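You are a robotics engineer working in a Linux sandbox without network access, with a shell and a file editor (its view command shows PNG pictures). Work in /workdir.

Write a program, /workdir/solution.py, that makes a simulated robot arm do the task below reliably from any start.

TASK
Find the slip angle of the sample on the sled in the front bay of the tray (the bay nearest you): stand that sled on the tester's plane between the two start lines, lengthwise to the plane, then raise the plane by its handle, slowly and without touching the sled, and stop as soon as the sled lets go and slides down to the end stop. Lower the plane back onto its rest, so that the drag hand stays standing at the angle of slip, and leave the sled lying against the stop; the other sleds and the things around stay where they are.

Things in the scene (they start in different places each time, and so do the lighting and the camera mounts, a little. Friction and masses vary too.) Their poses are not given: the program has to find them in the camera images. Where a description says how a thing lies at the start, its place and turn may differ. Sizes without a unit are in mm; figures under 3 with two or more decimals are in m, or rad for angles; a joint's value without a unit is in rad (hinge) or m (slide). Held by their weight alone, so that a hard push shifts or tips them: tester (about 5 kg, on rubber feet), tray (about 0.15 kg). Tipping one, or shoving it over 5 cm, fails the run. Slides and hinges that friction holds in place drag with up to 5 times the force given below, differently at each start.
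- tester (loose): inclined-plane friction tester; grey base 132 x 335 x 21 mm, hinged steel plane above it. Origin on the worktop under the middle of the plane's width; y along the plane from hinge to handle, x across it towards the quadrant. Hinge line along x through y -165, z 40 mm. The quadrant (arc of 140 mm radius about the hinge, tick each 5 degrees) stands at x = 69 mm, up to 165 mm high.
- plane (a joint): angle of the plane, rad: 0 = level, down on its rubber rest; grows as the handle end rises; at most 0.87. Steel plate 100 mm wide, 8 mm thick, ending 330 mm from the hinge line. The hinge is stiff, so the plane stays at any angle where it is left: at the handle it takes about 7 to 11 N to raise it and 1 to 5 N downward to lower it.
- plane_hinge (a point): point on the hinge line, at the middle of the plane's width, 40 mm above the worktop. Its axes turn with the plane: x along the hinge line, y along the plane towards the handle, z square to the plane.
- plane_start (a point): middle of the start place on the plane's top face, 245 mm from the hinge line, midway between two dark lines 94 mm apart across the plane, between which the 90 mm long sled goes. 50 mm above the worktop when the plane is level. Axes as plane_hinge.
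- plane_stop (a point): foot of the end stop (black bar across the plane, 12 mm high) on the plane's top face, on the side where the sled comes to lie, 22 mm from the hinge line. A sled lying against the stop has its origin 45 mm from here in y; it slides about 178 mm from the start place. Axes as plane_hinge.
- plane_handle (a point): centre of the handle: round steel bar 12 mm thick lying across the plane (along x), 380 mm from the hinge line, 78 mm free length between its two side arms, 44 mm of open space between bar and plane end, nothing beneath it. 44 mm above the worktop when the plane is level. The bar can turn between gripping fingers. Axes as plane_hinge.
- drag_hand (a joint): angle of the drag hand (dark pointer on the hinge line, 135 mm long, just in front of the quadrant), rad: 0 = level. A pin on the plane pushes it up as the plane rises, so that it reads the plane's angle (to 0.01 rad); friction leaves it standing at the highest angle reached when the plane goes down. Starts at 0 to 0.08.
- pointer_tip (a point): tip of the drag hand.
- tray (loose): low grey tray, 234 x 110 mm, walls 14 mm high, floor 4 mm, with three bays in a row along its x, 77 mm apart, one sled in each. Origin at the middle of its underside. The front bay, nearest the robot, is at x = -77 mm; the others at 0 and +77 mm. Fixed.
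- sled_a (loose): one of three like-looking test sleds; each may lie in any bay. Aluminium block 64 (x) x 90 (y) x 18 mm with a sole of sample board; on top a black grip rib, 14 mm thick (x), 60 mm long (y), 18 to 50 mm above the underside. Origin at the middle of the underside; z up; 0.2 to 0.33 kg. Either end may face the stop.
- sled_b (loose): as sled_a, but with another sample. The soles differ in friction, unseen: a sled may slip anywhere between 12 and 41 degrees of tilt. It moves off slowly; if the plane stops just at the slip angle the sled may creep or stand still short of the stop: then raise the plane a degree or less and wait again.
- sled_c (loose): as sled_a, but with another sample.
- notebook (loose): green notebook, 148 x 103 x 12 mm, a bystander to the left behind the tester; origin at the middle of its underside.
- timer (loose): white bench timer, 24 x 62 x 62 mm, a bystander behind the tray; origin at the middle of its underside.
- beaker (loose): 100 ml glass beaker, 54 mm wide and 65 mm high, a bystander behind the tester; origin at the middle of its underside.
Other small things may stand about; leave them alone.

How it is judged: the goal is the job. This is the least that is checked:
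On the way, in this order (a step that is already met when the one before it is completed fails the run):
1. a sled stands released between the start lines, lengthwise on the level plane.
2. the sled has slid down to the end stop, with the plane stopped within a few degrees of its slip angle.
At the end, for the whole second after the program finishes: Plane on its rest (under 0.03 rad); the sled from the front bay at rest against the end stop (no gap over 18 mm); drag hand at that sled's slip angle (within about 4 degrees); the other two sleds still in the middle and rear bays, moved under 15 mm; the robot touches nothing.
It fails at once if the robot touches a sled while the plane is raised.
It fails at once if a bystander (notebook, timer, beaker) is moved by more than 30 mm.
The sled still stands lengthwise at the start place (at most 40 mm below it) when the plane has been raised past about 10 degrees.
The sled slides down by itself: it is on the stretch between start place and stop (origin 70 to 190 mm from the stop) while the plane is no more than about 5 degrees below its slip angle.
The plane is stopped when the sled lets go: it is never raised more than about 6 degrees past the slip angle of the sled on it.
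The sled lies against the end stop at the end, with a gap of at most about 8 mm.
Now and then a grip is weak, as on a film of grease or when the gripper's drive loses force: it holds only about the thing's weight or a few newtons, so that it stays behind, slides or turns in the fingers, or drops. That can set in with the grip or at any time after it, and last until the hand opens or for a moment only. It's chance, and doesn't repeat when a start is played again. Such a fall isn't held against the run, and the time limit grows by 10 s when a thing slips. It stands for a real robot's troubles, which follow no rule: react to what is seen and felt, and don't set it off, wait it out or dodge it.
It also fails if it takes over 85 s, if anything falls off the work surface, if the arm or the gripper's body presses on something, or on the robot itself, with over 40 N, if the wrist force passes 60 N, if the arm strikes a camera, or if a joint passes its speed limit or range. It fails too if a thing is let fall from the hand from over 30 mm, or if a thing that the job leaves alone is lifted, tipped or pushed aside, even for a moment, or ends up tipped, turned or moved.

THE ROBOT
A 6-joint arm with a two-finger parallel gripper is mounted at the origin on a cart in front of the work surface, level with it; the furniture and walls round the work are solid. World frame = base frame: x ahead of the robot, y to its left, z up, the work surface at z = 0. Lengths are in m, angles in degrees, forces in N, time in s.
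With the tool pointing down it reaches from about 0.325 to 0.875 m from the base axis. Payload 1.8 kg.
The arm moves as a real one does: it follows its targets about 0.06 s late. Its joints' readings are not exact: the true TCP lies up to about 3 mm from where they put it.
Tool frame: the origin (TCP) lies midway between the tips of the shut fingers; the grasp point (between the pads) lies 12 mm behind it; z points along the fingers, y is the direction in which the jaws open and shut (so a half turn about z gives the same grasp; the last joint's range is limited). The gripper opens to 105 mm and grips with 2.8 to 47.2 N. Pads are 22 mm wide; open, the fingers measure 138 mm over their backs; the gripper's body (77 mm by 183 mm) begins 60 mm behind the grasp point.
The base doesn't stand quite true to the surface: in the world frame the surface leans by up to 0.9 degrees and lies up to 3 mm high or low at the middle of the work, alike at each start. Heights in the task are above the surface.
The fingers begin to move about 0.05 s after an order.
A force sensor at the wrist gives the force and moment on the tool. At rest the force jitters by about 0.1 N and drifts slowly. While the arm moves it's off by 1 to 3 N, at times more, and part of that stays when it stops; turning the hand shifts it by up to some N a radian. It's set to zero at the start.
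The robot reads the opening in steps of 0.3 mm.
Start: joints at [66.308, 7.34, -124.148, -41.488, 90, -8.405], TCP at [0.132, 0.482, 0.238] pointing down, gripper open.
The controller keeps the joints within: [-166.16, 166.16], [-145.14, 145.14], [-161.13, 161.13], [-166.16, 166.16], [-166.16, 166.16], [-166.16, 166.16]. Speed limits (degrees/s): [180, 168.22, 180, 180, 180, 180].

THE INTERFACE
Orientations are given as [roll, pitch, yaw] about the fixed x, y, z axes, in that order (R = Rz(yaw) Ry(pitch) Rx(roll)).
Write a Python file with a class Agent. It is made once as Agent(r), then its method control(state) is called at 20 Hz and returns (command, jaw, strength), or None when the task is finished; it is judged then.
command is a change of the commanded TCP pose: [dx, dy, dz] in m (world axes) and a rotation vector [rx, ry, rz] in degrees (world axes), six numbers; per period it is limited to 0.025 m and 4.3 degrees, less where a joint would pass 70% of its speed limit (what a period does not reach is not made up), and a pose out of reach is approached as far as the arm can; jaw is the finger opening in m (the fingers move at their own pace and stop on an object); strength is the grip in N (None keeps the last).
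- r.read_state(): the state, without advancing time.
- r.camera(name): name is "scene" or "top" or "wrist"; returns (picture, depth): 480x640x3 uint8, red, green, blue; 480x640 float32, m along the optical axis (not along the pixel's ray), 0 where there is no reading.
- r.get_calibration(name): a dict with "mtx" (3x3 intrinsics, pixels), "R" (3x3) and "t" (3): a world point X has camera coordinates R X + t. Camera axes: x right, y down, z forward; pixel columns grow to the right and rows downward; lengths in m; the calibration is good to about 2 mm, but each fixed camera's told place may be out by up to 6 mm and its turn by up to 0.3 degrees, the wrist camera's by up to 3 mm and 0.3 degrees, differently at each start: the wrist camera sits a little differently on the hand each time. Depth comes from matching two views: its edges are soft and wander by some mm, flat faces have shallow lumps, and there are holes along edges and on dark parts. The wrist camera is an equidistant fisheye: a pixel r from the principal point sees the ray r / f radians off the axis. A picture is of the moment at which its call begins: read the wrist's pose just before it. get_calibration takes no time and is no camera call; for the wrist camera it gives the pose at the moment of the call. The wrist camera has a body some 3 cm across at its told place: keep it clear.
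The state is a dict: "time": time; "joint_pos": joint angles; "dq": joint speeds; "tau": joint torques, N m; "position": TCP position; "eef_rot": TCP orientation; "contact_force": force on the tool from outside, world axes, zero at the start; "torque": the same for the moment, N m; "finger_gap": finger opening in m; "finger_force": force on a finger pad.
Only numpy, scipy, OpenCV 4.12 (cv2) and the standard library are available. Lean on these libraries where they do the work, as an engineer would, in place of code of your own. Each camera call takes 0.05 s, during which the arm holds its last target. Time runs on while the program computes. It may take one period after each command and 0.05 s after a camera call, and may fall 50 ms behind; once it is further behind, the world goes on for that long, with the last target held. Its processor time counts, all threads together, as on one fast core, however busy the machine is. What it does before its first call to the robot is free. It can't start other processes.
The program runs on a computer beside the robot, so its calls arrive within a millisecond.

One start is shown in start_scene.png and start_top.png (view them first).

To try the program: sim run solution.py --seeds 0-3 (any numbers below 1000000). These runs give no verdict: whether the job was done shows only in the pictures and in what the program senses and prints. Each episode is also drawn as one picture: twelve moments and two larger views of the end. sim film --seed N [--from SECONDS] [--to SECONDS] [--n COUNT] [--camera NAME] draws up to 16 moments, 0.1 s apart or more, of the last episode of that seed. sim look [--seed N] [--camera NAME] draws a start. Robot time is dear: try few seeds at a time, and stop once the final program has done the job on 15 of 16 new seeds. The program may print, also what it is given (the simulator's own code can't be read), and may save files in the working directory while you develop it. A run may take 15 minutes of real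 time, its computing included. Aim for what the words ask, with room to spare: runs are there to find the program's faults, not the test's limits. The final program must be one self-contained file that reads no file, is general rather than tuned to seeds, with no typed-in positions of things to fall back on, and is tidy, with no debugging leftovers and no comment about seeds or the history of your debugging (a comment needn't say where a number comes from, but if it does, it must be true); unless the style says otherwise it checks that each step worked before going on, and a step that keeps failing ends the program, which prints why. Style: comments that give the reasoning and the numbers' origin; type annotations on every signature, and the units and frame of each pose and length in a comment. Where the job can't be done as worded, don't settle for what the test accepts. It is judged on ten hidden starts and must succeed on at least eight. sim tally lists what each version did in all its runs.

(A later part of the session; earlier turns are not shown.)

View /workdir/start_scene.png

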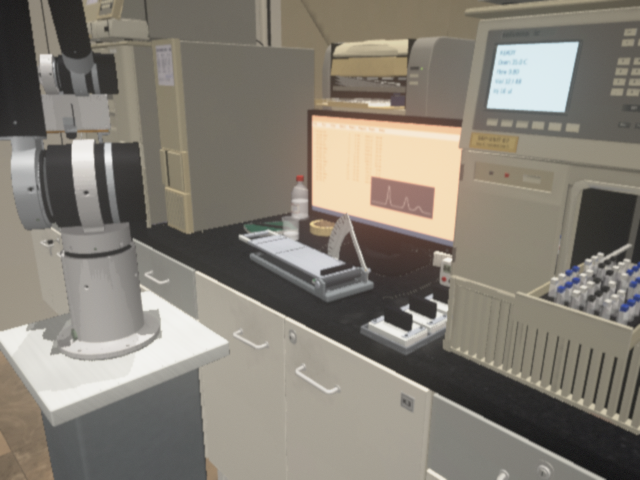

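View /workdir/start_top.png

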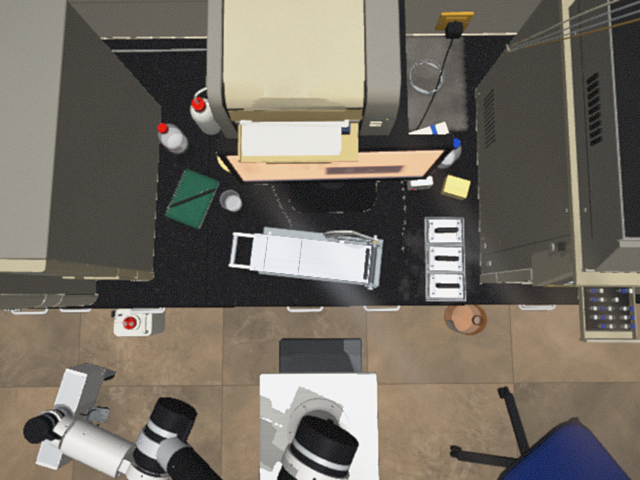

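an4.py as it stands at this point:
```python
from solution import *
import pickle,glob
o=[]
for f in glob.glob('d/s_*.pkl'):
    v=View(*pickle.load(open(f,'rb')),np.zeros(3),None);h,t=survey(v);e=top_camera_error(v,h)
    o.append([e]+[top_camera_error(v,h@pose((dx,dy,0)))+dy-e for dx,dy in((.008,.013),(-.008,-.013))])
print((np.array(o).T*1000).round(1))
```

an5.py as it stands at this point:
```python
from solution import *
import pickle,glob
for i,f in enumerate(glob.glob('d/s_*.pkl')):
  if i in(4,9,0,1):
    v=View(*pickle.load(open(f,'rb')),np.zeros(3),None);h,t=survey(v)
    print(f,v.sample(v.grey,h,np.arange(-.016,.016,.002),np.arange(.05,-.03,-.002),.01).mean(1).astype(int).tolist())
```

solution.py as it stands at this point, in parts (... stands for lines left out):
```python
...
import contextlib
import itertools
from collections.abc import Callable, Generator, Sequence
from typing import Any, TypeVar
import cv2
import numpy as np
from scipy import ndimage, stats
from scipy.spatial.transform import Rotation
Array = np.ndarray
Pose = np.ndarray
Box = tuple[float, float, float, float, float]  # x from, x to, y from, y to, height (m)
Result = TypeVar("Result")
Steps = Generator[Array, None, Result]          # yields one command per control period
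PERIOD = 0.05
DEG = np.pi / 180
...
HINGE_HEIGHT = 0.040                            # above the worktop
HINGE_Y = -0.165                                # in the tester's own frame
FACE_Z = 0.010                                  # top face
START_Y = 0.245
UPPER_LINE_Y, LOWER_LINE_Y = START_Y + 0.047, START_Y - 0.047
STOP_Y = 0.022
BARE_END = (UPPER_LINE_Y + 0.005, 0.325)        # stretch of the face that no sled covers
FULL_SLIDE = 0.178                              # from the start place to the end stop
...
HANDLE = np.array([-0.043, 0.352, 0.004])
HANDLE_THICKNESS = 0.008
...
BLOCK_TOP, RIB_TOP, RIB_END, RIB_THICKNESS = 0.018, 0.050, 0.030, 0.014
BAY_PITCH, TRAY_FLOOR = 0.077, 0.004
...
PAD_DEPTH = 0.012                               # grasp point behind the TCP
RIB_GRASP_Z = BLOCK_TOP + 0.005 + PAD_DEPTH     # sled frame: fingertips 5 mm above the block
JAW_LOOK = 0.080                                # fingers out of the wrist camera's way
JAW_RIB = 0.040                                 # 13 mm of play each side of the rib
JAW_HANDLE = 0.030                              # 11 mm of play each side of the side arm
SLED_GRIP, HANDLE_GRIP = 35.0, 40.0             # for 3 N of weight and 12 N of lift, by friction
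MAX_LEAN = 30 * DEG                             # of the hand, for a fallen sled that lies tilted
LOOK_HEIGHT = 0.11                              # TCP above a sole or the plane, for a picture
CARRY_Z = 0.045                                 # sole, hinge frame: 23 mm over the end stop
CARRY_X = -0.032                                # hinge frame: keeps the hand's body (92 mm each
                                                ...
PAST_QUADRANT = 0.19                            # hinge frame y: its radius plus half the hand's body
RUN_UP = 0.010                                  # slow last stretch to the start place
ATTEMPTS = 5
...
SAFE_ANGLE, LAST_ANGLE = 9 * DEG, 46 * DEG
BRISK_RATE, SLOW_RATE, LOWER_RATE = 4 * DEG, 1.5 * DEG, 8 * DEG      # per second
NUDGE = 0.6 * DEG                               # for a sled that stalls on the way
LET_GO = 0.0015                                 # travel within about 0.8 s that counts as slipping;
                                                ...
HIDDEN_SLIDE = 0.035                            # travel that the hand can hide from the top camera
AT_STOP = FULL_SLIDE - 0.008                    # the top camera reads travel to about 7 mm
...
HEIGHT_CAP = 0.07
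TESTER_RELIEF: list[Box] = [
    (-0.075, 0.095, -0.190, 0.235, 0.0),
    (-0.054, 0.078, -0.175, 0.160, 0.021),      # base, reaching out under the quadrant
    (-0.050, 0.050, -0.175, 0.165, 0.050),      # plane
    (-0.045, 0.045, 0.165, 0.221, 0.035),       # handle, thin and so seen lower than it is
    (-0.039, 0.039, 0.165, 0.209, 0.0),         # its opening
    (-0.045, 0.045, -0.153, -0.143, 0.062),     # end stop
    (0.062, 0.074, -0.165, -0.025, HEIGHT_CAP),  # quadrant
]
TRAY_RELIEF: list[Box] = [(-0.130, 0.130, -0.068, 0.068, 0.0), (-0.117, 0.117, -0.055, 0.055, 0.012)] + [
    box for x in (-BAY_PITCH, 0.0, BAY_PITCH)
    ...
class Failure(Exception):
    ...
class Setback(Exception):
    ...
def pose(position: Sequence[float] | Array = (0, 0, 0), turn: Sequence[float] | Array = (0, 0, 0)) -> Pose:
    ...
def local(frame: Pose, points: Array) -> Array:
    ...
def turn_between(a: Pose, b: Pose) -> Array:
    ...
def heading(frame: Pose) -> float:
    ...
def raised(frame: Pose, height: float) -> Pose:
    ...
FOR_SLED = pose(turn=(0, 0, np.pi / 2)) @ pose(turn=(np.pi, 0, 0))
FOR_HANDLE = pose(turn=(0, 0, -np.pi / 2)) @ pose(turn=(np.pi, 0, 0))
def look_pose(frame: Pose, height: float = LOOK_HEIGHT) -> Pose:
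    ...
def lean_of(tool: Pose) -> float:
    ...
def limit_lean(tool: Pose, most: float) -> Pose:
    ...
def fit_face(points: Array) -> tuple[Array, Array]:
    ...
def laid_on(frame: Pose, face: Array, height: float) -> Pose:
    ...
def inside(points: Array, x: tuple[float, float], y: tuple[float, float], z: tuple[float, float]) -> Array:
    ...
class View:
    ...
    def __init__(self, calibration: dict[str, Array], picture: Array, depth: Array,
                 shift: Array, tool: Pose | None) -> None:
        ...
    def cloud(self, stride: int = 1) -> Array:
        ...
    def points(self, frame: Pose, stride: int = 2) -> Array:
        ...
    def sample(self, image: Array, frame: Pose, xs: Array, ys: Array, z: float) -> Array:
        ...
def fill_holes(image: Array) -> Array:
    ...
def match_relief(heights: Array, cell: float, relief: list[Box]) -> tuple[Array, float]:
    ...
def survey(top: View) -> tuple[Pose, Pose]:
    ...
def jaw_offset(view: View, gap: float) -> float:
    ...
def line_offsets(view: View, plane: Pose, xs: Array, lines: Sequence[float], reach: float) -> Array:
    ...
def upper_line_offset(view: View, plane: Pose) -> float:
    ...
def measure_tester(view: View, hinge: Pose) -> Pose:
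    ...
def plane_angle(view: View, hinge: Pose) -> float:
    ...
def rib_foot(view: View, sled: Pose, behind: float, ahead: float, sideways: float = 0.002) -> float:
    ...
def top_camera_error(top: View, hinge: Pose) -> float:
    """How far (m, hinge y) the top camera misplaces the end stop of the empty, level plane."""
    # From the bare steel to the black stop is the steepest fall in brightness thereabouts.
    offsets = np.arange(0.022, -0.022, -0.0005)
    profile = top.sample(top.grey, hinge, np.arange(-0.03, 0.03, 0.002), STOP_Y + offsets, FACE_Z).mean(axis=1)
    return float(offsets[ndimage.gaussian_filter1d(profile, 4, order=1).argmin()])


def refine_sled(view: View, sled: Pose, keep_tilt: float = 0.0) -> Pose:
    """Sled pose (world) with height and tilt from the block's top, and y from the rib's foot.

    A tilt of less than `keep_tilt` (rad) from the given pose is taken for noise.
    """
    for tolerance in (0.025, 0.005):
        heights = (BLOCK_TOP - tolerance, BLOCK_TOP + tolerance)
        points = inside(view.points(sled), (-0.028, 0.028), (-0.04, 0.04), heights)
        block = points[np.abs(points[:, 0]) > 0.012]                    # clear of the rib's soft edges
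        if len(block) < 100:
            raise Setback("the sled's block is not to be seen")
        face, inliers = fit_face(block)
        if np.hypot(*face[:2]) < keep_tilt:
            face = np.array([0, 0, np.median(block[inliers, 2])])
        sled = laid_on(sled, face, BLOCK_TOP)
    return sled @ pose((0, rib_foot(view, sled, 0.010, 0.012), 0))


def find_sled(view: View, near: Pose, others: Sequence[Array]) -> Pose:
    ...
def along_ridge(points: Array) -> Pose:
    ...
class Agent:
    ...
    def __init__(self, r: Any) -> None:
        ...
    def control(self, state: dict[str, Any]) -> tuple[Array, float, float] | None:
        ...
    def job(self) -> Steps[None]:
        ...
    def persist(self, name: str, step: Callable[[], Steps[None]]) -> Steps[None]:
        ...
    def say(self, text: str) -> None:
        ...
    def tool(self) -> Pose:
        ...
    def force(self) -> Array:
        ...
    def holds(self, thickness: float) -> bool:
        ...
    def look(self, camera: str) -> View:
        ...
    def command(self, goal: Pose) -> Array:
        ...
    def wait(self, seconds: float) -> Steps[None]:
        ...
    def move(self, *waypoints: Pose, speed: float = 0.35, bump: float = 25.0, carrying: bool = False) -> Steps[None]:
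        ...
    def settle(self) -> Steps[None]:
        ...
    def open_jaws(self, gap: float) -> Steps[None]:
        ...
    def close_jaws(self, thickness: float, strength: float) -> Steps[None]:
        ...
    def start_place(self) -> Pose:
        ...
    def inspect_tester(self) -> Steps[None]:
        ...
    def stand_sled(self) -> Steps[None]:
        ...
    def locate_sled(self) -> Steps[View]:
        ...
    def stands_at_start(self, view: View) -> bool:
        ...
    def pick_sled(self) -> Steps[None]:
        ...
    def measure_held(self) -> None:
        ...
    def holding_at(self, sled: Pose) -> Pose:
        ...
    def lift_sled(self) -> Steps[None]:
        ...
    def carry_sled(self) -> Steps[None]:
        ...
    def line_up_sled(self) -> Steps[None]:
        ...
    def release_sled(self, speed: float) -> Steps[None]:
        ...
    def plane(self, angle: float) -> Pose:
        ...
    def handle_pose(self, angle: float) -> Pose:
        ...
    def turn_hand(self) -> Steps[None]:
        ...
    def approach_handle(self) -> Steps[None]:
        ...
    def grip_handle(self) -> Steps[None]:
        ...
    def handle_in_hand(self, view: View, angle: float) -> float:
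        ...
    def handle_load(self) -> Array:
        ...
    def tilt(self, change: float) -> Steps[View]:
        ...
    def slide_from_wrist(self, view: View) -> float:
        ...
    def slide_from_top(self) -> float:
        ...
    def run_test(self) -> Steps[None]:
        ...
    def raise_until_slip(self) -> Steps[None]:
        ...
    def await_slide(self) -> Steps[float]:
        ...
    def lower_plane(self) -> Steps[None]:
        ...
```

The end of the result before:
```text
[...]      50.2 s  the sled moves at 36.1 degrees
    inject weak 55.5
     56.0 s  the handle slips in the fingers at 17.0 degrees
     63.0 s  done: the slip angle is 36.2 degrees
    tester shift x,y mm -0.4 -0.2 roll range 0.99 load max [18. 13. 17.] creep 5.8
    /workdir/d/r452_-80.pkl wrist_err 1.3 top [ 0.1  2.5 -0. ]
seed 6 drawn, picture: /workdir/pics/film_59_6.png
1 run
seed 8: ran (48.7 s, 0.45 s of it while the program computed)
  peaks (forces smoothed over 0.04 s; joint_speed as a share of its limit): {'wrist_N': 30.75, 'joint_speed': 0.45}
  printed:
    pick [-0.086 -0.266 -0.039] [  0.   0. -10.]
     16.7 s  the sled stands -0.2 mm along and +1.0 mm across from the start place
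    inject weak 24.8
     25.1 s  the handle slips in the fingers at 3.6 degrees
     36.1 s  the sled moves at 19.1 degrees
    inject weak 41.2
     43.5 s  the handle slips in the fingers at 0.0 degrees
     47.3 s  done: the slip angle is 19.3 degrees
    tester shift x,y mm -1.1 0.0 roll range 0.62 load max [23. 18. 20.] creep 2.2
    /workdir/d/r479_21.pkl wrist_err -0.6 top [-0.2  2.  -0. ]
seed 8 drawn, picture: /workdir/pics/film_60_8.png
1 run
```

```bash
cd /workdir; sed -i 's/i in(4,9,0,1)/i in(22,)/' an5.py; python3 an5.py; python3 - <<'E'
s=open('solution.py').read()
i=s.index("    # From the bare steel to the black stop");j=s.index("\n\ndef refine_sled")
s=s[:i]+'''    offsets = np.arange(0.022, -0.022, -0.0005)
    profile = top.sample(top.grey, hinge, np.arange(-0.03, 0.03, 0.002), STOP_Y + offsets, FACE_Z).mean(axis=1)
    # The black stop is the first steep fall from the bare steel; the hinge's own follows it.
    fall = -ndimage.gaussian_filter1d(profile, 4, order=1)
    first = int(np.argmax(fall > 0.7 * fall.max()))
    return float(offsets[first + fall[first:first + 10].argmax()])
'''+s[j:]
open('solution.py','w').write(s)
E
python3 an4.py; awk 'length>120' solution.py; cat solution.py
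```

```text
d/s_470_343.pkl [219, 219, 219, 219, 219, 220, 220, 222, 221, 210, 170, 140, 127, 120, 95, 66, 48, 51, 88, 143, 186, 161, 114, 84, 90, 104, 114, 120, 124, 138, 155, 168, 170, 170, 172, 173, 168, 126, 73, 38]
[[ 0.5  1.   1.   1.5 -4.   4.  -0.5  2.   1.   6.   1.   3.   2.   0.5
   2.   1.5  4.5  2.   1.   2.5  2.   3.   8.5  2.5 -0.5 -1.5  2.   4.
   3.5  1.5  1. ]
 [-0.5 -0.5 -0.   0.5 -0.5 -0.  -0.  -0.5 -0.  -0.   0.5 -0.5 -0.5 -0.
  -0.5 -0.  -0.  -0.5 -0.  -0.  -0.  -0.5 -0.  -0.5 -0.  -0.  -0.  -0.
   0.5 -0.  -0. ]
 [ 0.   0.   0.   0.   0.   0.5  0.   0.5  0.5  0.   0.   0.   0.5  0.
   0.5  0.5  0.   0.   0.   0.   0.   0.5 -8.5  0.   0.   0.   0.5  0.
   0.5  0.5 -0.5]]
"""Measure the slip angle of the front sled on the inclined-plane friction tester.

The top camera finds tester and tray roughly; the wrist camera measures them closely. The
sled is carried by its rib to the start lines. The hand then pinches the handle and, staying
vertical (the handle turns between the pads), leads it along its arc while the wrist camera
watches the sled. The top camera, which sees the rest of the plane, follows the slide to the stop.

The handle is gripped by its front side arm. Its bar can lie within 50 mm of the instrument
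on the left, and with the jaws across the bar the hand's body would need 92 mm there.

Lengths are in m, angles in rad, forces in N and times in s, unless said otherwise.
A Pose is a 4x4 matrix that takes a frame's coordinates to world coordinates. Frames:
  tool    origin at the TCP, z along the fingers, y across the jaws, x towards the wrist camera
  hinge   origin on the hinge line, x along it, y towards the handle of the resting plane, z up
  plane   the hinge frame turned about x by the plane's angle
  sled    origin in the middle of the sole, y along the rib towards the wrist camera, z up
"""
import contextlib
import itertools
from collections.abc import Callable, Generator, Sequence
from typing import Any, TypeVar

import cv2
import numpy as np
from scipy import ndimage, stats
from scipy.spatial.transform import Rotation

Array = np.ndarray
Pose = np.ndarray
Box = tuple[float, float, float, float, float]  # x from, x to, y from, y to, height (m)
Result = TypeVar("Result")
Steps = Generator[Array, None, Result]          # yields one command per control period

PERIOD = 0.05
DEG = np.pi / 180

# Tester, in the plane frame (from the task's description).
HINGE_HEIGHT = 0.040                            # above the worktop
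HINGE_Y = -0.165                                # in the tester's own frame
FACE_Z = 0.010                                  # top face
START_Y = 0.245
UPPER_LINE_Y, LOWER_LINE_Y = START_Y + 0.047, START_Y - 0.047
STOP_Y = 0.022
BARE_END = (UPPER_LINE_Y + 0.005, 0.325)        # stretch of the face that no sled covers
FULL_SLIDE = 0.178                              # from the start place to the end stop
# The handle's front side arm is 8 mm thick (as the jaws read it), so its middle lies 4 mm
# outside the 78 mm free length. It is gripped midway between the plane's end and the bar.
HANDLE = np.array([-0.043, 0.352, 0.004])
HANDLE_THICKNESS = 0.008

# Sled, in the sled frame, and the tray's bays (from the task's description).
BLOCK_TOP, RIB_TOP, RIB_END, RIB_THICKNESS = 0.018, 0.050, 0.030, 0.014
BAY_PITCH, TRAY_FLOOR = 0.077, 0.004

# Hand.
PAD_DEPTH = 0.012                               # grasp point behind the TCP
RIB_GRASP_Z = BLOCK_TOP + 0.005 + PAD_DEPTH     # sled frame: fingertips 5 mm above the block
JAW_LOOK = 0.080                                # fingers out of the wrist camera's way
JAW_RIB = 0.040                                 # 13 mm of play each side of the rib
JAW_HANDLE = 0.030                              # 11 mm of play each side of the side arm
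SLED_GRIP, HANDLE_GRIP = 35.0, 40.0             # for 3 N of weight and 12 N of lift, by friction
MAX_LEAN = 30 * DEG                             # of the hand, for a fallen sled that lies tilted
LOOK_HEIGHT = 0.11                              # TCP above a sole or the plane, for a picture
CARRY_Z = 0.045                                 # sole, hinge frame: 23 mm over the end stop
CARRY_X = -0.032                                # hinge frame: keeps the hand's body (92 mm each
                                                # side) clear of the quadrant (x = 69 mm)
PAST_QUADRANT = 0.19                            # hinge frame y: its radius plus half the hand's body
RUN_UP = 0.010                                  # slow last stretch to the start place
ATTEMPTS = 5

# Tilting. No sled slips under 12 degrees or holds beyond 41, and the hinge ends at 49.8.
SAFE_ANGLE, LAST_ANGLE = 9 * DEG, 46 * DEG
BRISK_RATE, SLOW_RATE, LOWER_RATE = 4 * DEG, 1.5 * DEG, 8 * DEG      # per second
NUDGE = 0.6 * DEG                               # for a sled that stalls on the way
LET_GO = 0.0015                                 # travel within about 0.8 s that counts as slipping;
                                                # a sled that holds creeps under 0.2 mm/s
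HIDDEN_SLIDE = 0.035                            # travel that the hand can hide from the top camera
AT_STOP = FULL_SLIDE - 0.008                    # the top camera reads travel to about 7 mm

# Heights above the worktop as the top camera sees them, in each thing's own frame; a later
# box covers an earlier one. The first box of each is the bare worktop around the thing.
HEIGHT_CAP = 0.07
TESTER_RELIEF: list[Box] = [
    (-0.075, 0.095, -0.190, 0.235, 0.0),
    (-0.054, 0.078, -0.175, 0.160, 0.021),      # base, reaching out under the quadrant
    (-0.050, 0.050, -0.175, 0.165, 0.050),      # plane
    (-0.045, 0.045, 0.165, 0.221, 0.035),       # handle, thin and so seen lower than it is
    (-0.039, 0.039, 0.165, 0.209, 0.0),         # its opening
    (-0.045, 0.045, -0.153, -0.143, 0.062),     # end stop
    (0.062, 0.074, -0.165, -0.025, HEIGHT_CAP),  # quadrant
]
TRAY_RELIEF: list[Box] = [(-0.130, 0.130, -0.068, 0.068, 0.0), (-0.117, 0.117, -0.055, 0.055, 0.012)] + [
    box for x in (-BAY_PITCH, 0.0, BAY_PITCH)
    for box in ((x - 0.032, x + 0.032, -0.045, 0.045, TRAY_FLOOR + BLOCK_TOP),
                (x - 0.007, x + 0.007, -RIB_END, RIB_END, TRAY_FLOOR + RIB_TOP))]


class Failure(Exception):
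    """The job cannot go on."""


class Setback(Exception):
    """A step went wrong in a way that another attempt can mend."""


# ---------------------------------------------------------------- geometry

def pose(position: Sequence[float] | Array = (0, 0, 0), turn: Sequence[float] | Array = (0, 0, 0)) -> Pose:
    """Pose from a position (m) and a rotation vector (rad), both in the parent frame."""
    matrix = np.eye(4)
    matrix[:3, :3] = Rotation.from_rotvec(turn).as_matrix()
    matrix[:3, 3] = position
    return matrix


def local(frame: Pose, points: Array) -> Array:
    """World points (m) in the frame's coordinates."""
    return (points - frame[:3, 3]) @ frame[:3, :3]


def turn_between(a: Pose, b: Pose) -> Array:
    """Rotation vector (rad, world axes) that turns a's axes into b's."""
    return Rotation.from_matrix(b[:3, :3] @ a[:3, :3].T).as_rotvec()


def heading(frame: Pose) -> float:
    """Turn (rad) of a roughly upright frame about the world's z axis."""
    return float(np.arctan2(frame[1, 0], frame[0, 0]))


def raised(frame: Pose, height: float) -> Pose:
    """The frame moved up by `height` (m) along the world's z axis."""
    return pose((0, 0, height)) @ frame


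# Tool poses in an upright frame: pointing down, jaws along x. The wrist camera is kept away from
# the instruments at either end of the work: on the +y side for the sled, the -y side for the handle.
FOR_SLED = pose(turn=(0, 0, np.pi / 2)) @ pose(turn=(np.pi, 0, 0))
FOR_HANDLE = pose(turn=(0, 0, -np.pi / 2)) @ pose(turn=(np.pi, 0, 0))


def look_pose(frame: Pose, height: float = LOOK_HEIGHT) -> Pose:
    """Tool pose (world) straight above a frame's origin by `height` (m), jaws across it."""
    return pose(frame[:3, 3] + (0, 0, height), (0, 0, heading(frame))) @ FOR_SLED


def lean_of(tool: Pose) -> float:
    """How far (rad) a tool pose (world) is turned about its jaw axis from pointing down."""
    return float(np.arctan2(tool[2, 0], -tool[2, 2]))


def limit_lean(tool: Pose, most: float) -> Pose:
    """The tool pose (world), turned about the grasp point to lean by `most` (rad) at most."""
    excess = lean_of(tool) - np.clip(lean_of(tool), -most, most)
    return tool @ pose((0, 0, -PAD_DEPTH), (0, -excess, 0)) @ pose((0, 0, PAD_DEPTH))


def fit_face(points: Array) -> tuple[Array, Array]:
    """Fit z = a x + b y + c (m) to points, shedding outliers; gives (a, b, c) and the inliers."""
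    design = np.c_[points[:, :2], np.ones(len(points))]
    error = np.abs(points[:, 2] - np.median(points[:, 2]))
    for _ in range(6):
        keep = error < max(2.5 * np.median(error), 0.001)
        face = np.linalg.lstsq(design[keep], points[keep, 2], rcond=None)[0]
        error = np.abs(design @ face - points[:, 2])
    return face, keep


def laid_on(frame: Pose, face: Array, height: float) -> Pose:
    """The frame, tilted and shifted so that a face fitted in it lies flat at z = height (m)."""
    return frame @ pose((0, 0, face[2]), (np.arctan(face[1]), -np.arctan(face[0]), 0)) @ pose((0, 0, -height))


def inside(points: Array, x: tuple[float, float], y: tuple[float, float], z: tuple[float, float]) -> Array:
    """Those points that lie in the given ranges (m, in the points' frame)."""
    low, high = np.transpose([x, y, z])
    return points[((points > low) & (points < high)).all(axis=1)]


# ---------------------------------------------------------------- perception

class View:
    """One picture with its depth and the camera's pose."""

    def __init__(self, calibration: dict[str, Array], picture: Array, depth: Array,
                 shift: Array, tool: Pose | None) -> None:
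        """`shift` (m, world) corrects the camera's told place; `tool` is given for the wrist camera."""
        self.focal, self.centre = calibration["mtx"][0, 0], calibration["mtx"][:2, 2]
        self.camera = np.eye(4)
        self.camera[:3, :3] = calibration["R"].T
        self.camera[:3, 3] = shift - calibration["R"].T @ calibration["t"]
        self.grey = cv2.cvtColor(picture, cv2.COLOR_RGB2GRAY).astype(np.float32)
        self.depth = depth
        self.tool = tool

    def cloud(self, stride: int = 1) -> Array:
        """World point (m) of every stride-th pixel, as an image; NaN where there is no depth."""
        rows, columns = np.mgrid[:self.depth.shape[0]:stride, :self.depth.shape[1]:stride]
        ray = (np.dstack([columns, rows]) - self.centre) / self.focal
        if self.tool is not None:               # equidistant fisheye
            angle = np.linalg.norm(ray, axis=2, keepdims=True) + 1e-9
            ray *= np.tan(angle) / angle
        depth = self.depth[::stride, ::stride, None]
        points = np.dstack([ray, np.ones(rows.shape)]) * np.where(depth > 0, depth, np.nan)
        return points @ self.camera[:3, :3].T + self.camera[:3, 3]

    def points(self, frame: Pose, stride: int = 2) -> Array:
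        """The wrist camera's points (m) in the given frame, without those of the hand itself."""
        world = self.cloud(stride).reshape(-1, 3)
        x, _, z = local(self.tool, world).T
        # Fingers: 22 mm wide, ending at the TCP. Anything 45 mm behind it is the hand's body.
        hand = (z < -0.045) | ((z < 0.003) & (np.abs(x) < 0.016))
        return local(frame, world[np.isfinite(z) & ~hand])

    def sample(self, image: Array, frame: Pose, xs: Array, ys: Array, z: float) -> Array:
        """The image as it falls on a grid (m) in the frame: a row per y, NaN out of sight."""
        x, y = np.meshgrid(xs, ys)
        seen = local(self.camera, np.dstack([x, y, np.full(x.shape, z)]) @ frame[:3, :3].T + frame[:3, 3])
        off_axis = np.linalg.norm(seen[..., :2], axis=2) + 1e-9
        radius = off_axis / seen[..., 2] if self.tool is None else np.arctan2(off_axis, seen[..., 2])
        pixels = seen[..., :2] * (self.focal * radius / off_axis)[..., None] + self.centre
        return cv2.remap(image, pixels.astype(np.float32), None, cv2.INTER_LINEAR, borderValue=np.nan)


def fill_holes(image: Array) -> Array:
    """The image with each NaN replaced by the nearest reading."""
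    nearest = ndimage.distance_transform_edt(np.isnan(image), return_distances=False, return_indices=True)
    return image[tuple(nearest)]


def match_relief(heights: Array, cell: float, relief: list[Box]) -> tuple[Array, float]:
    """Best place (column, row) and turn (rad) of a relief in a height map with x along columns."""
    half = int(np.hypot(*np.abs(relief[0][:4]).reshape(2, 2).max(axis=1)) / cell) + 1
    across, along = np.meshgrid(*[np.arange(-half, half + 1) * cell] * 2)
    padded = np.pad(heights, half)
    fits = []
    # Both things face the robot: the tray's row runs away from it, the quadrant is at the back.
    for turn in np.arange(-36, 37, 3) * DEG:
        x = across * np.cos(turn) + along * np.sin(turn)
        y = along * np.cos(turn) - across * np.sin(turn)
        template, mask = np.zeros((2, *x.shape), np.float32)
        for x0, x1, y0, y1, height in relief:
            box = (x >= x0) & (x <= x1) & (y >= y0) & (y <= y1)
            template[box], mask[box] = height, 1
        template = cv2.GaussianBlur(template, (0, 0), 0.004 / cell)     # depth edges are soft
        cost, _, place, _ = cv2.minMaxLoc(cv2.matchTemplate(padded, template, cv2.TM_SQDIFF, mask=mask))
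        fits.append((cost / mask.sum(), place, turn))
    cost, place, turn = min(fits)
    if cost > 0.014 ** 2:                       # true matches differ by 5 to 10 mm rms
        raise Failure("the top camera does not show both the tester and the tray")
    return np.array(place), turn


def survey(top: View) -> tuple[Pose, Pose]:
    """Rough world poses (to about 10 mm) of the hinge frame and of the tray."""
    cloud = top.cloud()
    # What lies near z = 0 in front of the cart and within the arm's reach is mostly worktop.
    worktop, _ = fit_face(inside(cloud.reshape(-1, 3), (0.3, 0.875), (-0.6, 0.6), (-0.025, 0.025))[::5])
    ground = laid_on(np.eye(4), worktop, 0.0)
    heights = np.clip(fill_holes(local(ground, cloud)[..., 2]), 0, HEIGHT_CAP).astype(np.float32)
    cell = 0.004
    xs, ys = np.arange(0.25, 0.875, cell), np.arange(-0.6, 0.6, cell)
    # Sampled near the height of the plane and the ribs, so that these show without parallax.
    height_map = np.nan_to_num(top.sample(heights, ground, xs, ys, 0.045))
    found = []
    for relief in (TESTER_RELIEF, TRAY_RELIEF):
        (column, row), turn = match_relief(height_map, cell, relief)
        found.append(ground @ pose((xs[column], ys[row], 0), (0, 0, turn)))
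    return found[0] @ pose((0, HINGE_Y, HINGE_HEIGHT)), found[1]


def jaw_offset(view: View, gap: float) -> float:
    """Where (m, tool y) the wrist camera sees the middle of the open jaws: its mounting error."""
< truncated lines 284-621 >
...sled()
        try:
            yield from self.lift_sled()
            yield from self.carry_sled()
            yield from self.line_up_sled()
        except Setback:
            yield from self.release_sled(0.015)
            raise
        yield from self.release_sled(0.005)
        view = yield from self.locate_sled()
        if not self.stands_at_start(view):
            raise Setback("the sled does not stand between the lines")

    def locate_sled(self) -> Steps[View]:
        """Look down on the sled's last known place with the empty hand, and measure its pose."""
        yield from self.open_jaws(max(self.jaw, JAW_RIB))
        for _ in range(2):
            above = look_pose(self.sled)
            level = max(above[2, 3], self.goal[2, 3])
            if np.linalg.norm(above[:2, 3] - self.goal[:2, 3]) > 0.05:
                level = max(level, self.hinge[2, 3] + 0.15)     # fingers 25 mm over the quadrant
            yield from self.move(*[raised(tool, level - tool[2, 3]) for tool in (self.goal, above)], above)
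            yield from self.open_jaws(JAW_LOOK)
            yield from self.settle()
            view = self.look("wrist")
            try:
                self.sled = find_sled(view, self.sled, self.bays[1:])
            except Setback:
                # The hand hides the tray's side of the view, so search that way next.
                way = self.bays[0][:2] - self.sled[:2, 3]
                self.sled = pose((*way * 0.06 / max(np.linalg.norm(way), 0.06), 0)) @ self.sled
                raise
            if np.linalg.norm(self.sled[:2, 3] - above[:2, 3]) < 0.04:
                break                           # else seen aslant: look again from straight above
        self.sled_located = True
        return view

    def stands_at_start(self, view: View) -> bool:
        """Whether the located sled stands lengthwise between the lines; if so, notes just where."""
        x, y, z = local(self.start_place(), self.sled[:3, 3])
        askew = np.linalg.norm(turn_between(self.start_place(), self.sled))
        # The plane leaves 18 mm at each side of the sled, the lines 2 mm at each end.
        if max(abs(x), abs(y), abs(z)) > 0.006 or askew > 4 * DEG:
            return False
        y -= upper_line_offset(view, self.hinge)
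        self.say(f"the sled stands {y * 1000:+.1f} mm along and {x * 1000:+.1f} mm across from the start place")
        self.on_plane = pose((x, START_Y + y, FACE_Z))
        return abs(y) < 0.002

    def pick_sled(self) -> Steps[None]:
        """Grip the located sled by its rib."""
        grasp = self.sled @ pose((0, 0, RIB_GRASP_Z - PAD_DEPTH)) @ FOR_SLED
        if abs(grasp[2, 1]) > np.sin(MAX_LEAN):
            raise Failure("the sled lies tipped on its side")
        # Room is short beside the tray, so lean only for tilt beyond what the fingertips clear.
        grasp = limit_lean(grasp, np.clip(abs(lean_of(grasp)) - 15 * DEG, 0, 20 * DEG))
        self.jaw = JAW_RIB
        yield from self.move(grasp @ pose((0, 0, -0.05)), grasp, speed=0.12, bump=12.0)
        yield from self.settle()
        yield from self.close_jaws(RIB_THICKNESS, SLED_GRIP)
        self.held = np.linalg.inv(self.tool()) @ self.sled
        self.held[1, 3] = 0.0                   # the jaws have centred the rib

    def measure_held(self) -> None:
        """Measure anew how the sled hangs in the fingers."""
        view = self.look("wrist")
        self.held = np.linalg.inv(view.tool) @ refine_sled(view, view.tool @ self.held, keep_tilt=5 * DEG)

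    def holding_at(self, sled: Pose) -> Pose:
        """Tool pose (world) that has the gripped sled at this world pose, as far as the hand may lean."""
        return limit_lean(sled @ np.linalg.inv(self.held), MAX_LEAN)

    def lift_sled(self) -> Steps[None]:
        """Lift the sled straight up; if it slides in the fingers, take it back down."""
        lay, gripped = self.tool() @ self.held, self.held
        rise = max(CARRY_Z - local(self.hinge, lay[:3, 3])[2], 0.015)
        yield from self.move(raised(self.goal, rise), speed=0.15, carrying=True)
        self.measure_held()
        if np.linalg.norm(self.held[:3, 3] - gripped[:3, 3]) > 0.004:
            yield from self.move(raised(self.holding_at(lay), 0.008), speed=0.12, bump=12.0, carrying=True)
            raise Setback("the sled slides in the fingers")

    def carry_sled(self) -> Steps[None]:
        """Carry the sled low along the plane, where a fall does least harm, to just short of the start."""
        here = local(self.hinge, (self.tool() @ self.held)[:3, 3])
        # Waypoints of the sole (m, hinge frame), from just behind the hinge onwards.
        route = [(CARRY_X, y, CARRY_Z) for y in (-0.03, PAST_QUADRANT) if y > here[1]]
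        route.append((0, START_Y - RUN_UP, CARRY_Z))
        yield from self.move(*[self.holding_at(self.hinge @ pose(point)) for point in route],
                             speed=0.3, bump=15.0, carrying=True)

    def line_up_sled(self) -> Steps[None]:
        """Bring the sled to 3 mm above the start place, true to under 1 mm along the plane.

        The joints stick by 1 or 2 mm after a quick move, but a slow run-up from one side ends
        alike each time; what it leaves is taken off the aim of the next.
        """
        yield from self.settle()
        self.measure_held()
        target = self.holding_at(raised(self.start_place(), 0.003))
        along, aim = self.hinge[:3, 1], target
        for _ in range(3):
            yield from self.move(raised(pose(-RUN_UP * along) @ aim, 0.008), speed=0.1, bump=15.0, carrying=True)
            yield from self.move(aim, speed=0.018, bump=15.0, carrying=True)
            yield from self.settle()
            error = (self.state["position"] - target[:3, 3]) @ along
            if abs(error) < 0.0008:
                return
            aim = pose(-error * along) @ aim

    def release_sled(self, speed: float) -> Steps[None]:
        """Lower the sled at `speed` (m/s) until it bears, then let go; it may be lost already."""
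        if self.holds(RIB_THICKNESS):
            yield from self.wait(0.1)
        before = self.force()[2]
        # 4 N is more than any sled weighs, so it stands by then.
        while self.holds(RIB_THICKNESS) and self.force()[2] - before < 4.0:
            if self.goal[2, 3] < self.hinge[2, 3] - HINGE_HEIGHT:
                raise Failure("the sled finds nothing to stand on")
            yield self.command(raised(self.goal, -speed * PERIOD))
        self.sled = self.tool() @ self.held
        yield from self.open_jaws(JAW_RIB)

    # ------------------------------------------------------------ the plane

    def plane(self, angle: float) -> Pose:
        """World pose of the plane frame at this angle."""
        return self.hinge @ pose(turn=(angle, 0, 0))

    def handle_pose(self, angle: float) -> Pose:
        """Tool pose (world) that has the handle between the pads at this angle of the plane."""
        return self.plane(angle) @ pose(HANDLE + self.give, (-angle, 0, 0)) @ FOR_HANDLE @ pose((0, 0, PAD_DEPTH))

    def turn_hand(self) -> Steps[None]:
        """Make the half turn from sled to handle above the start place, where there is room for it."""
        self.jaw = JAW_HANDLE
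        above = look_pose(self.start_place())
        # Clockwise from above, in two quarters: the last joint's range ends the other way round.
        yield from self.move(*[above @ pose(turn=(0, 0, turn)) for turn in (np.pi / 2, np.pi)])

    def approach_handle(self) -> Steps[None]:
        """Go to 45 mm above the handle of the level plane, passing well over the sled."""
        above = self.handle_pose(0.0)
        yield from self.move(raised(above, self.goal[2, 3] - above[2, 3]), raised(above, 0.045), speed=0.25)
        yield from self.settle()
        # With the hand turned, the wrist camera's error is another one: measure the plane anew.
        view = self.look("wrist")
        self.hinge = self.hinge @ pose((0, 0, plane_angle(view, self.hinge) * np.mean(BARE_END)))
        self.hinge = self.hinge @ pose((0, upper_line_offset(view, self.hinge), 0))

    def grip_handle(self) -> Steps[None]:
        """Grip the handle afresh, at whatever angle the plane stands."""
        yield from self.open_jaws(JAW_HANDLE)
        yield from self.wait(0.1)
        self.angle = self.lead = plane_angle(self.look("wrist"), self.hinge)
        self.give[:] = 0
        yield from self.move(self.handle_pose(self.angle), speed=0.08, bump=12.0)
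        yield from self.settle()
        self.rest_force = self.force()
        yield from self.close_jaws(HANDLE_THICKNESS, HANDLE_GRIP)
        view = self.look("wrist")
        self.grip_depth = self.handle_in_hand(view, plane_angle(view, self.hinge))

    def handle_in_hand(self, view: View, angle: float) -> float:
        """Where (m, tool z) the handle of a plane at this angle lies."""
        return float(local(view.tool, (self.plane(angle) @ pose(HANDLE))[:3, 3])[2])

    def handle_load(self) -> Array:
        """Force (N, plane frame) of the handle on the hand."""
        return (self.force() - self.rest_force) @ self.plane(self.angle)[:3, :3]

    def tilt(self, change: float) -> Steps[View]:
        """Lead the handle on by an angle, then look at the plane; takes two periods.

        If the handle has slid between the pads, the stiff hinge holds the plane while it is gripped anew.
        """
        load = self.handle_load()
        if np.linalg.norm(load) > 45:
            raise Failure("the plane is stuck")
        # The arc is known to 2 or 3 mm only, so yield to any force off it beyond the sensor's error.
        # At 0.04 mm/N a step, this is slow against the arm's own lag.
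        self.give[:2] += 0.00004 * (load[:2] - np.clip(load[:2], -1.5, 1.5))
        self.lead += change
        yield self.command(self.handle_pose(self.lead))
        view = self.look("wrist")
        self.angle = plane_angle(view, self.hinge)
        # The turning handle creeps some mm between the pads; half-way to the fingertips is a slip.
        slid = abs(self.handle_in_hand(view, self.angle) - self.grip_depth)
        if slid > PAD_DEPTH / 2 or not self.holds(HANDLE_THICKNESS):
            self.say(f"the handle slips in the fingers at {self.angle / DEG:.1f} degrees")
            self.regrips += 1
            if self.regrips > ATTEMPTS:
                raise Failure("the handle keeps slipping")
            yield from self.persist("gripping the handle", self.grip_handle)
            view = self.look("wrist")
        return view

    def slide_from_wrist(self, view: View) -> float:
        """The sled's travel (m) down the plane, against the start line so that errors cancel."""
        plane = self.plane(self.angle)
        return upper_line_offset(view, plane) - rib_foot(view, plane @ self.on_plane, 0.04, 0.01)

    def slide_from_top(self) -> float:
        """The sled's travel (m) from the start place by the top camera; HIDDEN_SLIDE if it is less."""
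        start = self.plane(self.angle) @ pose((self.on_plane[0, 3], START_Y, FACE_Z))
        try:
            return -rib_foot(self.look("top"), start, FULL_SLIDE + 0.015, -HIDDEN_SLIDE, sideways=0.016)
        except Setback:                         # the searched stretch begins on the rib
            return HIDDEN_SLIDE

    def run_test(self) -> Steps[None]:
        """Raise the plane until the sled lets go, and no further than it needs to reach the stop."""
        while self.angle < SAFE_ANGLE:
            # No sled slips yet, so go briskly, easing in and out.
            rate = np.clip(min(self.angle + DEG, SAFE_ANGLE - self.angle) / 0.5, SLOW_RATE, BRISK_RATE)
            yield from self.tilt(rate * 2 * PERIOD)
        travel = 0.0
        while travel < AT_STOP:
            if self.angle > LAST_ANGLE:
                raise Failure("the sled does not slide to the end stop")
            if travel <= HIDDEN_SLIDE:
                yield from self.raise_until_slip()
            else:
                # By the angle seen, not the one ordered: the arm takes up to a degree of slack first.
                stalled = self.angle
                while self.angle < stalled + NUDGE:
                    yield from self.tilt(SLOW_RATE * 2 * PERIOD)
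            travel = yield from self.await_slide()

    def raise_until_slip(self) -> Steps[None]:
        """Raise the plane slowly and steadily, and stop as soon as the sled moves."""
        track: list[float] = []                 # travel (m), a reading each 0.1 s
        for step in itertools.count(1):
            view = yield from self.tilt(SLOW_RATE * 2 * PERIOD)
            with contextlib.suppress(Setback):
                track.append(self.slide_from_wrist(view))
            moves = len(track) > 3 and abs(track[-1] - np.median(track[-12:-3])) > LET_GO
            # Each degree, the top camera makes sure that the sled has not gone unnoticed.
            if moves or (step % 7 == 0 and self.slide_from_top() > HIDDEN_SLIDE + 0.005):
                self.say(f"the sled moves at {self.angle / DEG:.1f} degrees")
                return
            if self.angle > LAST_ANGLE:
                raise Failure("the sled does not slip")

    def await_slide(self) -> Steps[float]:
        """Hold the plane still for as long as the sled slides; gives its travel (m) then."""
        track: list[float] = []                 # a reading each 0.15 s
        while True:
            yield from self.tilt(0.0)
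            track.append(self.slide_from_top())
            # Short of the stop, under 8 mm/s is a stall; at the stop, wait for the sled to lie still.
            if len(track) > 7 and track[-1] - track[-6] < (0.002 if track[-1] > AT_STOP else 0.006):
                return float(np.median(track[-3:]))

    def lower_plane(self) -> Steps[None]:
        """Lower the plane onto its rest, let go, and check from above that it is down."""
        if self.jaw > 0:
            yield from self.grip_handle()
        rate, drag = 0.0, []
        while self.angle > 0.7 * DEG:
            # Speed up gently, as the springy arm would drag the tester sideways; slow down near the rest.
            rate = np.clip(self.angle / 0.8, SLOW_RATE / 2, min(rate + SLOW_RATE / 2, LOWER_RATE))
            yield from self.tilt(-rate * 2 * PERIOD)
            drag.append(self.handle_load()[2])
        # The rest is felt as a push on top of the hinge's drag (5 N at most, if not yet felt).
        firm = (np.median(drag[-4:]) if drag else 5.0) + 3.0
        for _ in range(30):
            if self.handle_load()[2] > firm:
                break
            yield from self.tilt(-SLOW_RATE * PERIOD)
        yield from self.open_jaws(JAW_HANDLE)
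        yield from self.move(raised(self.goal, 0.06), speed=0.15)
        yield from self.settle()
        self.angle = plane_angle(self.look("wrist"), self.hinge)
        if self.angle > 0.6 * DEG:
            raise Setback(f"the plane still stands at {self.angle / DEG:.1f} degrees")
```

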